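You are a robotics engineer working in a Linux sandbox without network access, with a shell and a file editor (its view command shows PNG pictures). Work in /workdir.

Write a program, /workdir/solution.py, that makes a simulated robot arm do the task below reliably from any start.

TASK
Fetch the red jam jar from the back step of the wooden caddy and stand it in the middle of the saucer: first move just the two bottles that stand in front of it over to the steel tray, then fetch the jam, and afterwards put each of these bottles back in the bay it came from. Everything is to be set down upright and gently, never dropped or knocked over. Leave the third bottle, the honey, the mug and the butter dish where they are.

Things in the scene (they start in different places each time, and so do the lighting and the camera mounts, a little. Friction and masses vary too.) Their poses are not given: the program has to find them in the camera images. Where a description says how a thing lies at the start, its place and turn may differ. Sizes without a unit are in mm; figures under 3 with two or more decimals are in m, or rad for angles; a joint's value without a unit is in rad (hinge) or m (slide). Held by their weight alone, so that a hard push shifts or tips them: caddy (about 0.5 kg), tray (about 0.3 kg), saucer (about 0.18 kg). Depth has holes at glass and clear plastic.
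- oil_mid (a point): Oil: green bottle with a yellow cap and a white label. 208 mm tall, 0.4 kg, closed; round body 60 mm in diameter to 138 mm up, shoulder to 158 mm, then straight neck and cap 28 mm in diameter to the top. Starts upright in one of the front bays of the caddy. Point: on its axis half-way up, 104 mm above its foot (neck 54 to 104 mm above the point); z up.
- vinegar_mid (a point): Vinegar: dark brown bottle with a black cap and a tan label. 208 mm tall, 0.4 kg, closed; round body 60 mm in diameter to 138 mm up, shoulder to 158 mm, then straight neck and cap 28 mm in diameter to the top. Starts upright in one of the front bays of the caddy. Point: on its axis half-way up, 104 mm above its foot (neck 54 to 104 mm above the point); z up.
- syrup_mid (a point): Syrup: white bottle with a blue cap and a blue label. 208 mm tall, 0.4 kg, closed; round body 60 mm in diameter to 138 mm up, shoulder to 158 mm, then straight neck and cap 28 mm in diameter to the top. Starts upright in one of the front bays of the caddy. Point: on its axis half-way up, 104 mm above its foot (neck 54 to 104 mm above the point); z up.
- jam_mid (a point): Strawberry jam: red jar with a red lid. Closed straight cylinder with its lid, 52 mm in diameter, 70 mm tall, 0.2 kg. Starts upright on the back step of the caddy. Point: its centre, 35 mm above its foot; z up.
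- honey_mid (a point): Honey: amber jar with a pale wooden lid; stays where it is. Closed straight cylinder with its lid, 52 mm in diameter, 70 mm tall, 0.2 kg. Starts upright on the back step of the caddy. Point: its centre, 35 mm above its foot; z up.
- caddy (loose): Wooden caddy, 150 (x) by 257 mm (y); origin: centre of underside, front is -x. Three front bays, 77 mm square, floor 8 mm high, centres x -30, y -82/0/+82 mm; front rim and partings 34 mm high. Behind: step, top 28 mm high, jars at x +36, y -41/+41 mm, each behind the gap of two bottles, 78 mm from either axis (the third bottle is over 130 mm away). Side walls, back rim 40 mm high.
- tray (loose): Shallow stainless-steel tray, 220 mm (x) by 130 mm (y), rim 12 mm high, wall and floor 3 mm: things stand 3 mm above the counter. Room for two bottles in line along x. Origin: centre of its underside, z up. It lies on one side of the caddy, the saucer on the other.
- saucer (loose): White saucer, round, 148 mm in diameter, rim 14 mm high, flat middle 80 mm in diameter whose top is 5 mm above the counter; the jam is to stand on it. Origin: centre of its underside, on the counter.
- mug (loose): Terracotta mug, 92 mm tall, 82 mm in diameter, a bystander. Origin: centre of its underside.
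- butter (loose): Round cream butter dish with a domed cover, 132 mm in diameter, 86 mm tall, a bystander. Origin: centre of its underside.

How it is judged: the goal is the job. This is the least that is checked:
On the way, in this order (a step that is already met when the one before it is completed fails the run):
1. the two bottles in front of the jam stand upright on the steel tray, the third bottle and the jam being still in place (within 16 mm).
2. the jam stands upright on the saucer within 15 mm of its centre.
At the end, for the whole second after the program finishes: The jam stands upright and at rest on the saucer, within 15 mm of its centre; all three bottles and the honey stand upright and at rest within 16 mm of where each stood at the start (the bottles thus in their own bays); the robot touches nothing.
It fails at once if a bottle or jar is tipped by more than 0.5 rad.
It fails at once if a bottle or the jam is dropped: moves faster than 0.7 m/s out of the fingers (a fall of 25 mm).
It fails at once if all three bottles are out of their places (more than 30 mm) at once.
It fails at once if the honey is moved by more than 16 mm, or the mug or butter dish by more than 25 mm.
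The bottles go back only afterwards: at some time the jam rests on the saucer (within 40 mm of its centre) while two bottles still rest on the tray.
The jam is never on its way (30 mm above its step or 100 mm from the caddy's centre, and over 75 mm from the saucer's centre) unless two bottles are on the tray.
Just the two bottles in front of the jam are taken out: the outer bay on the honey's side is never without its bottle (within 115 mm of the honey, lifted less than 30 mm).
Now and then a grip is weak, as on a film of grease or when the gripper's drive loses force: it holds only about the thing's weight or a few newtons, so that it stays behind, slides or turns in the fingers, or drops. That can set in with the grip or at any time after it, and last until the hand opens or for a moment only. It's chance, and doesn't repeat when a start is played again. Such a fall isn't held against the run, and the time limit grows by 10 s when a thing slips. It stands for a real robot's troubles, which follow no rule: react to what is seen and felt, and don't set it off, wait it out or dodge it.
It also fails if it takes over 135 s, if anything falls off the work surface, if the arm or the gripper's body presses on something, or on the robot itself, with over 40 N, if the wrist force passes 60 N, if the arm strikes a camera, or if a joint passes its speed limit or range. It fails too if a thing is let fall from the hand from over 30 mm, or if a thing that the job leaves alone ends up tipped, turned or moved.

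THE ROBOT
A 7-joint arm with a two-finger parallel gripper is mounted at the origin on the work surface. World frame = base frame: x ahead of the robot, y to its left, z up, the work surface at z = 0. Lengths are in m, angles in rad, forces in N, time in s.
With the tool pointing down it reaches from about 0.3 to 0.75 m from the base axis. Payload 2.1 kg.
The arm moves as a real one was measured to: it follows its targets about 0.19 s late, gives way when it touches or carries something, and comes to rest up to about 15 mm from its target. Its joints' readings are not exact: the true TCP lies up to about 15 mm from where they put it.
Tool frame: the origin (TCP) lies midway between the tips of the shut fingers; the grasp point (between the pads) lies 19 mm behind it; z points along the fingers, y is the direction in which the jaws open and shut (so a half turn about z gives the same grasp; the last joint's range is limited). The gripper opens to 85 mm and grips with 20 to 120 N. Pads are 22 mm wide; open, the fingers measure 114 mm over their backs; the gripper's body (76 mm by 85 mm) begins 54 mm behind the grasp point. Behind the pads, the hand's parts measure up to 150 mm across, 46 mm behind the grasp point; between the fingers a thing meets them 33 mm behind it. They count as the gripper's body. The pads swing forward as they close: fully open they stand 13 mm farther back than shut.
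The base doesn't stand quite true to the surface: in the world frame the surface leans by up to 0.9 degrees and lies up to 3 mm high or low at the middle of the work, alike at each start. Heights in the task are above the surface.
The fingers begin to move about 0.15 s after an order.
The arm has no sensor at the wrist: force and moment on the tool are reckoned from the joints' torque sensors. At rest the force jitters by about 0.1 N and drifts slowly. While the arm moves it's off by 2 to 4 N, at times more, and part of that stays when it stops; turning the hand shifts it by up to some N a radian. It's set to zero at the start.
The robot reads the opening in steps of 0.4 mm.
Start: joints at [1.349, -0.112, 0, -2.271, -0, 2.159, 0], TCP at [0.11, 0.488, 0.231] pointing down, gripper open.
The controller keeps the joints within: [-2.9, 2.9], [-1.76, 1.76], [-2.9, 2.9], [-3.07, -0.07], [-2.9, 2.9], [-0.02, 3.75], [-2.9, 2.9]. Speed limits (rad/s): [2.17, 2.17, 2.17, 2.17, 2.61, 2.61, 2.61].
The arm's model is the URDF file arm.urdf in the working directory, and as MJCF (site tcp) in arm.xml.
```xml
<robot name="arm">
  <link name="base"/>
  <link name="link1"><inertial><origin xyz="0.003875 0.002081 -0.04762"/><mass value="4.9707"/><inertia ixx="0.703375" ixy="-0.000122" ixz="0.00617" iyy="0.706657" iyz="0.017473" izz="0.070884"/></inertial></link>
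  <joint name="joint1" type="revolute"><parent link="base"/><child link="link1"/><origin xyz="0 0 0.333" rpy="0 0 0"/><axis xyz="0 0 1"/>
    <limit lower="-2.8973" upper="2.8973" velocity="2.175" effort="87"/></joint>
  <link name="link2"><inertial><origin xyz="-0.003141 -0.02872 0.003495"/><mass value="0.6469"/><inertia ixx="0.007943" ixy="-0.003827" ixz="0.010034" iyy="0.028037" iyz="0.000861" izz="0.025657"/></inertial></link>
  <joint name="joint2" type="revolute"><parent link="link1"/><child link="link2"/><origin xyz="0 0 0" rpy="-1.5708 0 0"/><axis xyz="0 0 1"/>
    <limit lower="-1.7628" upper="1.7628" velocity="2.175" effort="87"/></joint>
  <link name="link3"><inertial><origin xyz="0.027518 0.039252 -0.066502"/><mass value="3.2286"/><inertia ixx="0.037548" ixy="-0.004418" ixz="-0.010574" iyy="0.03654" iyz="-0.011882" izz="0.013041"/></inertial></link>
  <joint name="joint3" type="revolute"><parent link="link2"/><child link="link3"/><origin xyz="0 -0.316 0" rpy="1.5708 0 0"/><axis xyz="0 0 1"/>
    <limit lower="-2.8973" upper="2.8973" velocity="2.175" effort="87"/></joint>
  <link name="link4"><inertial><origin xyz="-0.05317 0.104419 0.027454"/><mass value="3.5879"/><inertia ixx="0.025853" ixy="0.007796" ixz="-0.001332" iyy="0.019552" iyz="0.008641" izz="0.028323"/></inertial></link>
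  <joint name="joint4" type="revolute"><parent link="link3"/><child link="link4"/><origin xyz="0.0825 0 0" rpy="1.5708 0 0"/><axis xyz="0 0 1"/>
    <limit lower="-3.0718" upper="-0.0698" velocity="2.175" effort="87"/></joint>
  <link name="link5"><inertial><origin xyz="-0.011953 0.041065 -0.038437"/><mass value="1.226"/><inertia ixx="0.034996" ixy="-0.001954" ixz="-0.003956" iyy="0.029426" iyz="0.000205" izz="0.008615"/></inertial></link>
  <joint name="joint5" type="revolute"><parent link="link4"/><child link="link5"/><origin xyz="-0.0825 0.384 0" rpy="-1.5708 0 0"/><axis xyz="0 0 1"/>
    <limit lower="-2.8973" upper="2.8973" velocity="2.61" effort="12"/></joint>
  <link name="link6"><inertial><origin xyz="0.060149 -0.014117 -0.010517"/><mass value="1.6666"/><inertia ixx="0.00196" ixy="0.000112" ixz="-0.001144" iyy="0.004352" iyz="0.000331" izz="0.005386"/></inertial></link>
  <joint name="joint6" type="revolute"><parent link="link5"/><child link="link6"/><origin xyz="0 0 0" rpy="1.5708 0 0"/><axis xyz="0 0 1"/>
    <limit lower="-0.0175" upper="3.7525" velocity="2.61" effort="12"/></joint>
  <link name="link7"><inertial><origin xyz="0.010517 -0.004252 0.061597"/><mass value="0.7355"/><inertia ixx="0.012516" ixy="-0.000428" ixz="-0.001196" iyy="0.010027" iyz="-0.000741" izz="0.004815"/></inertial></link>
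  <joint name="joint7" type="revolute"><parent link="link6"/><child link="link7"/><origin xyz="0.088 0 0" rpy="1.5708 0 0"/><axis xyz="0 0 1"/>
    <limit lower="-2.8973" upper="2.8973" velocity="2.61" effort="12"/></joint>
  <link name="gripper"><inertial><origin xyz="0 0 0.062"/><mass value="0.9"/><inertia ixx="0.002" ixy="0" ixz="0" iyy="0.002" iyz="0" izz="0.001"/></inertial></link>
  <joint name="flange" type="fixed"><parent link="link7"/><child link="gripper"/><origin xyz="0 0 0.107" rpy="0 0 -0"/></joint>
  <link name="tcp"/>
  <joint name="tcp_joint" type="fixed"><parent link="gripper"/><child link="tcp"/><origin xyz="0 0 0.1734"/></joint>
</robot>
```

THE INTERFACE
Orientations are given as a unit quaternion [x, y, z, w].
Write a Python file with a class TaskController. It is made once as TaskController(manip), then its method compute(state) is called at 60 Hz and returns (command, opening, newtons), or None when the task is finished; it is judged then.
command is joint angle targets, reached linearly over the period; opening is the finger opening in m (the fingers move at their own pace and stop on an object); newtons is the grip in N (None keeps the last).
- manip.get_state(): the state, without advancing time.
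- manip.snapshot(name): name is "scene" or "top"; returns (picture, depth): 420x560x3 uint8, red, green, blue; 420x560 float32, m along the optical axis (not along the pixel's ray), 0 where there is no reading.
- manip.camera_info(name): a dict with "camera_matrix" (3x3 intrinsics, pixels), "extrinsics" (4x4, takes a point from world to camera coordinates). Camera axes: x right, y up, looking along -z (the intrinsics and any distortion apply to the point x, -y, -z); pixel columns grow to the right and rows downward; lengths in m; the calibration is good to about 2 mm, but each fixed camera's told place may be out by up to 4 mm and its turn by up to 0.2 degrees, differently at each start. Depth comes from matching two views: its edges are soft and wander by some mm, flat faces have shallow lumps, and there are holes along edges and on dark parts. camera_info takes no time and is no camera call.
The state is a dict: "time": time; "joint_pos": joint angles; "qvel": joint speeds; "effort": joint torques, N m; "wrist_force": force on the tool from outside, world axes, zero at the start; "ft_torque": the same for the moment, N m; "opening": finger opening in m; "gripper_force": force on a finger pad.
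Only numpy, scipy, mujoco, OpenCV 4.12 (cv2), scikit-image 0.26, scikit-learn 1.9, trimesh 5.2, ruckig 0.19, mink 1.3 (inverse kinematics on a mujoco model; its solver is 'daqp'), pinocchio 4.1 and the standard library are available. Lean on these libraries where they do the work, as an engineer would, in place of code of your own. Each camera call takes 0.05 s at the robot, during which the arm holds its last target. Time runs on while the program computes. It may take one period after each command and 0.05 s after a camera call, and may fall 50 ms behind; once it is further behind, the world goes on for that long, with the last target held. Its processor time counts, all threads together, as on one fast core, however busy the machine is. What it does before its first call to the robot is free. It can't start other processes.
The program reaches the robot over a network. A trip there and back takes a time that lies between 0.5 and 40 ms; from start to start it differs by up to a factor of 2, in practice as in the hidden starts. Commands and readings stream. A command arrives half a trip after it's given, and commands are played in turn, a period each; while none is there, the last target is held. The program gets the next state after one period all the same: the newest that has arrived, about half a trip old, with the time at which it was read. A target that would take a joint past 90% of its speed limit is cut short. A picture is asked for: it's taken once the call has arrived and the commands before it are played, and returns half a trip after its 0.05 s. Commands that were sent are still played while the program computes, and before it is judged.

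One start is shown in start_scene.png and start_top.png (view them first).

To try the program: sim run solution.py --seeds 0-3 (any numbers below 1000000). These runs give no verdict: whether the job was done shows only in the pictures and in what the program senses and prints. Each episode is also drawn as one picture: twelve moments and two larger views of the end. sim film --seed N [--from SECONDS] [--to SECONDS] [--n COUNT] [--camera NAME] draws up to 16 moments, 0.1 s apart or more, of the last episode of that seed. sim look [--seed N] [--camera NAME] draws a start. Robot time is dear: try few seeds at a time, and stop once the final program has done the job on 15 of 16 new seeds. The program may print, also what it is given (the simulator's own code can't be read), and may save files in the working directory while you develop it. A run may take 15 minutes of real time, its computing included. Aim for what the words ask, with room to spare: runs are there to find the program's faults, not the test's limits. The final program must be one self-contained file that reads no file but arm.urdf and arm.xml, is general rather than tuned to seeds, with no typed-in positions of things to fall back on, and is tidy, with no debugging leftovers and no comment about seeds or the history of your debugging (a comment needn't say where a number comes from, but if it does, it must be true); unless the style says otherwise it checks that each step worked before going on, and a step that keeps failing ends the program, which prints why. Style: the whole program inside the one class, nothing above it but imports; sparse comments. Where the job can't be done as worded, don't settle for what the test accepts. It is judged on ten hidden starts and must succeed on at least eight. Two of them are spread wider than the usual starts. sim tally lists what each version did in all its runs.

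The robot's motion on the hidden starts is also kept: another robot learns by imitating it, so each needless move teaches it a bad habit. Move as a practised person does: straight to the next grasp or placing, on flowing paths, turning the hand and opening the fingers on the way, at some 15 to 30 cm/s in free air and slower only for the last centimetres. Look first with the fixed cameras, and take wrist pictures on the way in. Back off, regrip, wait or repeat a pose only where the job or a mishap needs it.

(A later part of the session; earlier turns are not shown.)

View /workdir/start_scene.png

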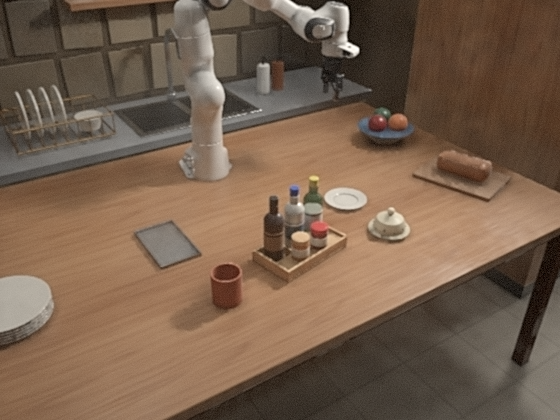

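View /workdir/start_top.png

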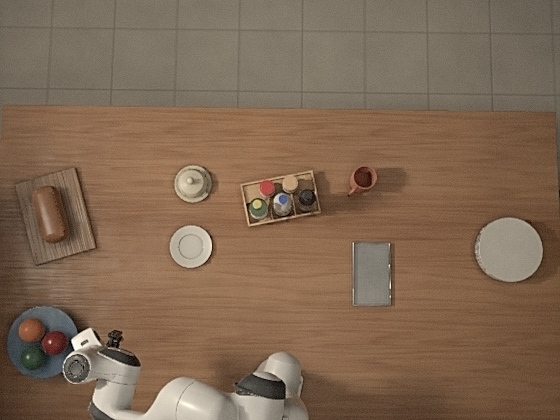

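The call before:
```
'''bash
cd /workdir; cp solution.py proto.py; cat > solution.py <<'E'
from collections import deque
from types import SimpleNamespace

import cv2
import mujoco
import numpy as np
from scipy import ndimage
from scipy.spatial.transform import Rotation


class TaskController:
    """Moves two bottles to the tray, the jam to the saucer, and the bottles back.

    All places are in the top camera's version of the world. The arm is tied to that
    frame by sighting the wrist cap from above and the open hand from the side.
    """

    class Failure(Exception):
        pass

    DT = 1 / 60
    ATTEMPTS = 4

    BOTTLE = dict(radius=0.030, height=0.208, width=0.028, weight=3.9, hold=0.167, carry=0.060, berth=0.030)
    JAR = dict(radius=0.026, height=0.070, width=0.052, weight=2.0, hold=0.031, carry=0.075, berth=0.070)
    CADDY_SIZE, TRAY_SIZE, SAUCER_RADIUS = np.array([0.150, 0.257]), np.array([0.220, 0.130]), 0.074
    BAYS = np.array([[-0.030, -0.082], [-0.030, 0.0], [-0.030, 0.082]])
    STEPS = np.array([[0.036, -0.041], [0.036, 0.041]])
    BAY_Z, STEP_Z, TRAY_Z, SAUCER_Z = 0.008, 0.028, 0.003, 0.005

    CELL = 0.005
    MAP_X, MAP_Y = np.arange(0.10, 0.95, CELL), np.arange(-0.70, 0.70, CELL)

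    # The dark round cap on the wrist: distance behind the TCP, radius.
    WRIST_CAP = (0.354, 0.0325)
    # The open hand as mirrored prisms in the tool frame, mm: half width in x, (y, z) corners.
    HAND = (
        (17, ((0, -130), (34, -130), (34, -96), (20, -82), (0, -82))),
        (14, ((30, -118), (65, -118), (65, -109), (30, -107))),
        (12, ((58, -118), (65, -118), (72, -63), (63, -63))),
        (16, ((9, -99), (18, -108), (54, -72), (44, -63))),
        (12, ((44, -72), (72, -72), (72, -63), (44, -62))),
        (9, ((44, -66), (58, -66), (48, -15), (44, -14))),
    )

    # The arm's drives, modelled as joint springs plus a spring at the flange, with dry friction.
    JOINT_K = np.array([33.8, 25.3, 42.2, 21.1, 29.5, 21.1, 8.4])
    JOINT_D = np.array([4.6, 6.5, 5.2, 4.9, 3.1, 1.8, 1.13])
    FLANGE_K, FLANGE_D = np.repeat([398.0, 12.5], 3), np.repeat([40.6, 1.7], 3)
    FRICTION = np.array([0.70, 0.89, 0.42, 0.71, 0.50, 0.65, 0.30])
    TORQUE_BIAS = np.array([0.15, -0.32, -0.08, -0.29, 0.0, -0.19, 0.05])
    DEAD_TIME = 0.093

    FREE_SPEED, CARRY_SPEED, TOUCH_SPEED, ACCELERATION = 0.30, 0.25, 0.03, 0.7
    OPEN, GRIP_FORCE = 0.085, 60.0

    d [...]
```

View /workdir/p.png

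View /workdir/p2.png

```text
down oil [1.5 0.5] t 8.5
down syrup [1.7 1.1] t 16.1
down jam [ 1.4 -0.5] t 24.0
down syrup [2.2 0.8] t 32.8
down oil [0.7 1.2] t 40.3
Done: the jam is on the saucer and the bottles are back in their bays.
slow [1.985, 0.021, 0.026, 0.038, 0.022] T 42.049999999978
down syrup [1.2 1.5] t 9.6
down oil [1.5 1.5] t 18.2
down jam [ 1.2 -0.7] t 25.8
down oil [1.9 0.9] t 34.9
down syrup [ 2.2 -0. ] t 43.4
Done: the jam is on the saucer and the bottles are back in their bays.
slow [1.812, 0.022, 0.021, 0.023] T 45.116666666641876
down vinegar [2.  0.5] t 8.1
down syrup [2.3 1. ] t 15.1
down jam [ 2.9 -0.6] t 22.6
down syrup [1.9 0.6] t 30.2
down vinegar [2.1 0.9] t 36.8
Done: the jam is on the saucer and the bottles are back in their bays.
slow [0.844, 0.019] T 38.53333333331453
down vinegar [2.1 0.2] t 8.6
down syrup [2.4 0.8] t 15.9
down jam [ 1.7 -0.5] t 22.9
down syrup [2.2 0.4] t 30.9
down vinegar [1.6 0.7] t 37.7
Done: the jam is on the saucer and the bottles are back in their bays.
slow [0.7, 0.019] T 39.466666666647015
down oil [1.1 1.5] t 8.3
down vinegar [1.4 1.7] t 15.6
down jam [-84.7  96.5] t 23.1
Stopped: the arm is blocked
slow [0.89, 0.02] T 23.599999999994775
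down vinegar [ 2.8 -1.1] t 8.4
down syrup [ 2.2 -1. ] t 16.3
down jam [2.  0.5] t 24.3
down syrup [1.9 0.1] t 33.2
down vinegar [ 2.2 -0.2] t 40.6
Done: the jam is on the saucer and the bottles are back in their bays.
slow [0.758, 0.019] T 42.333333333311074
```

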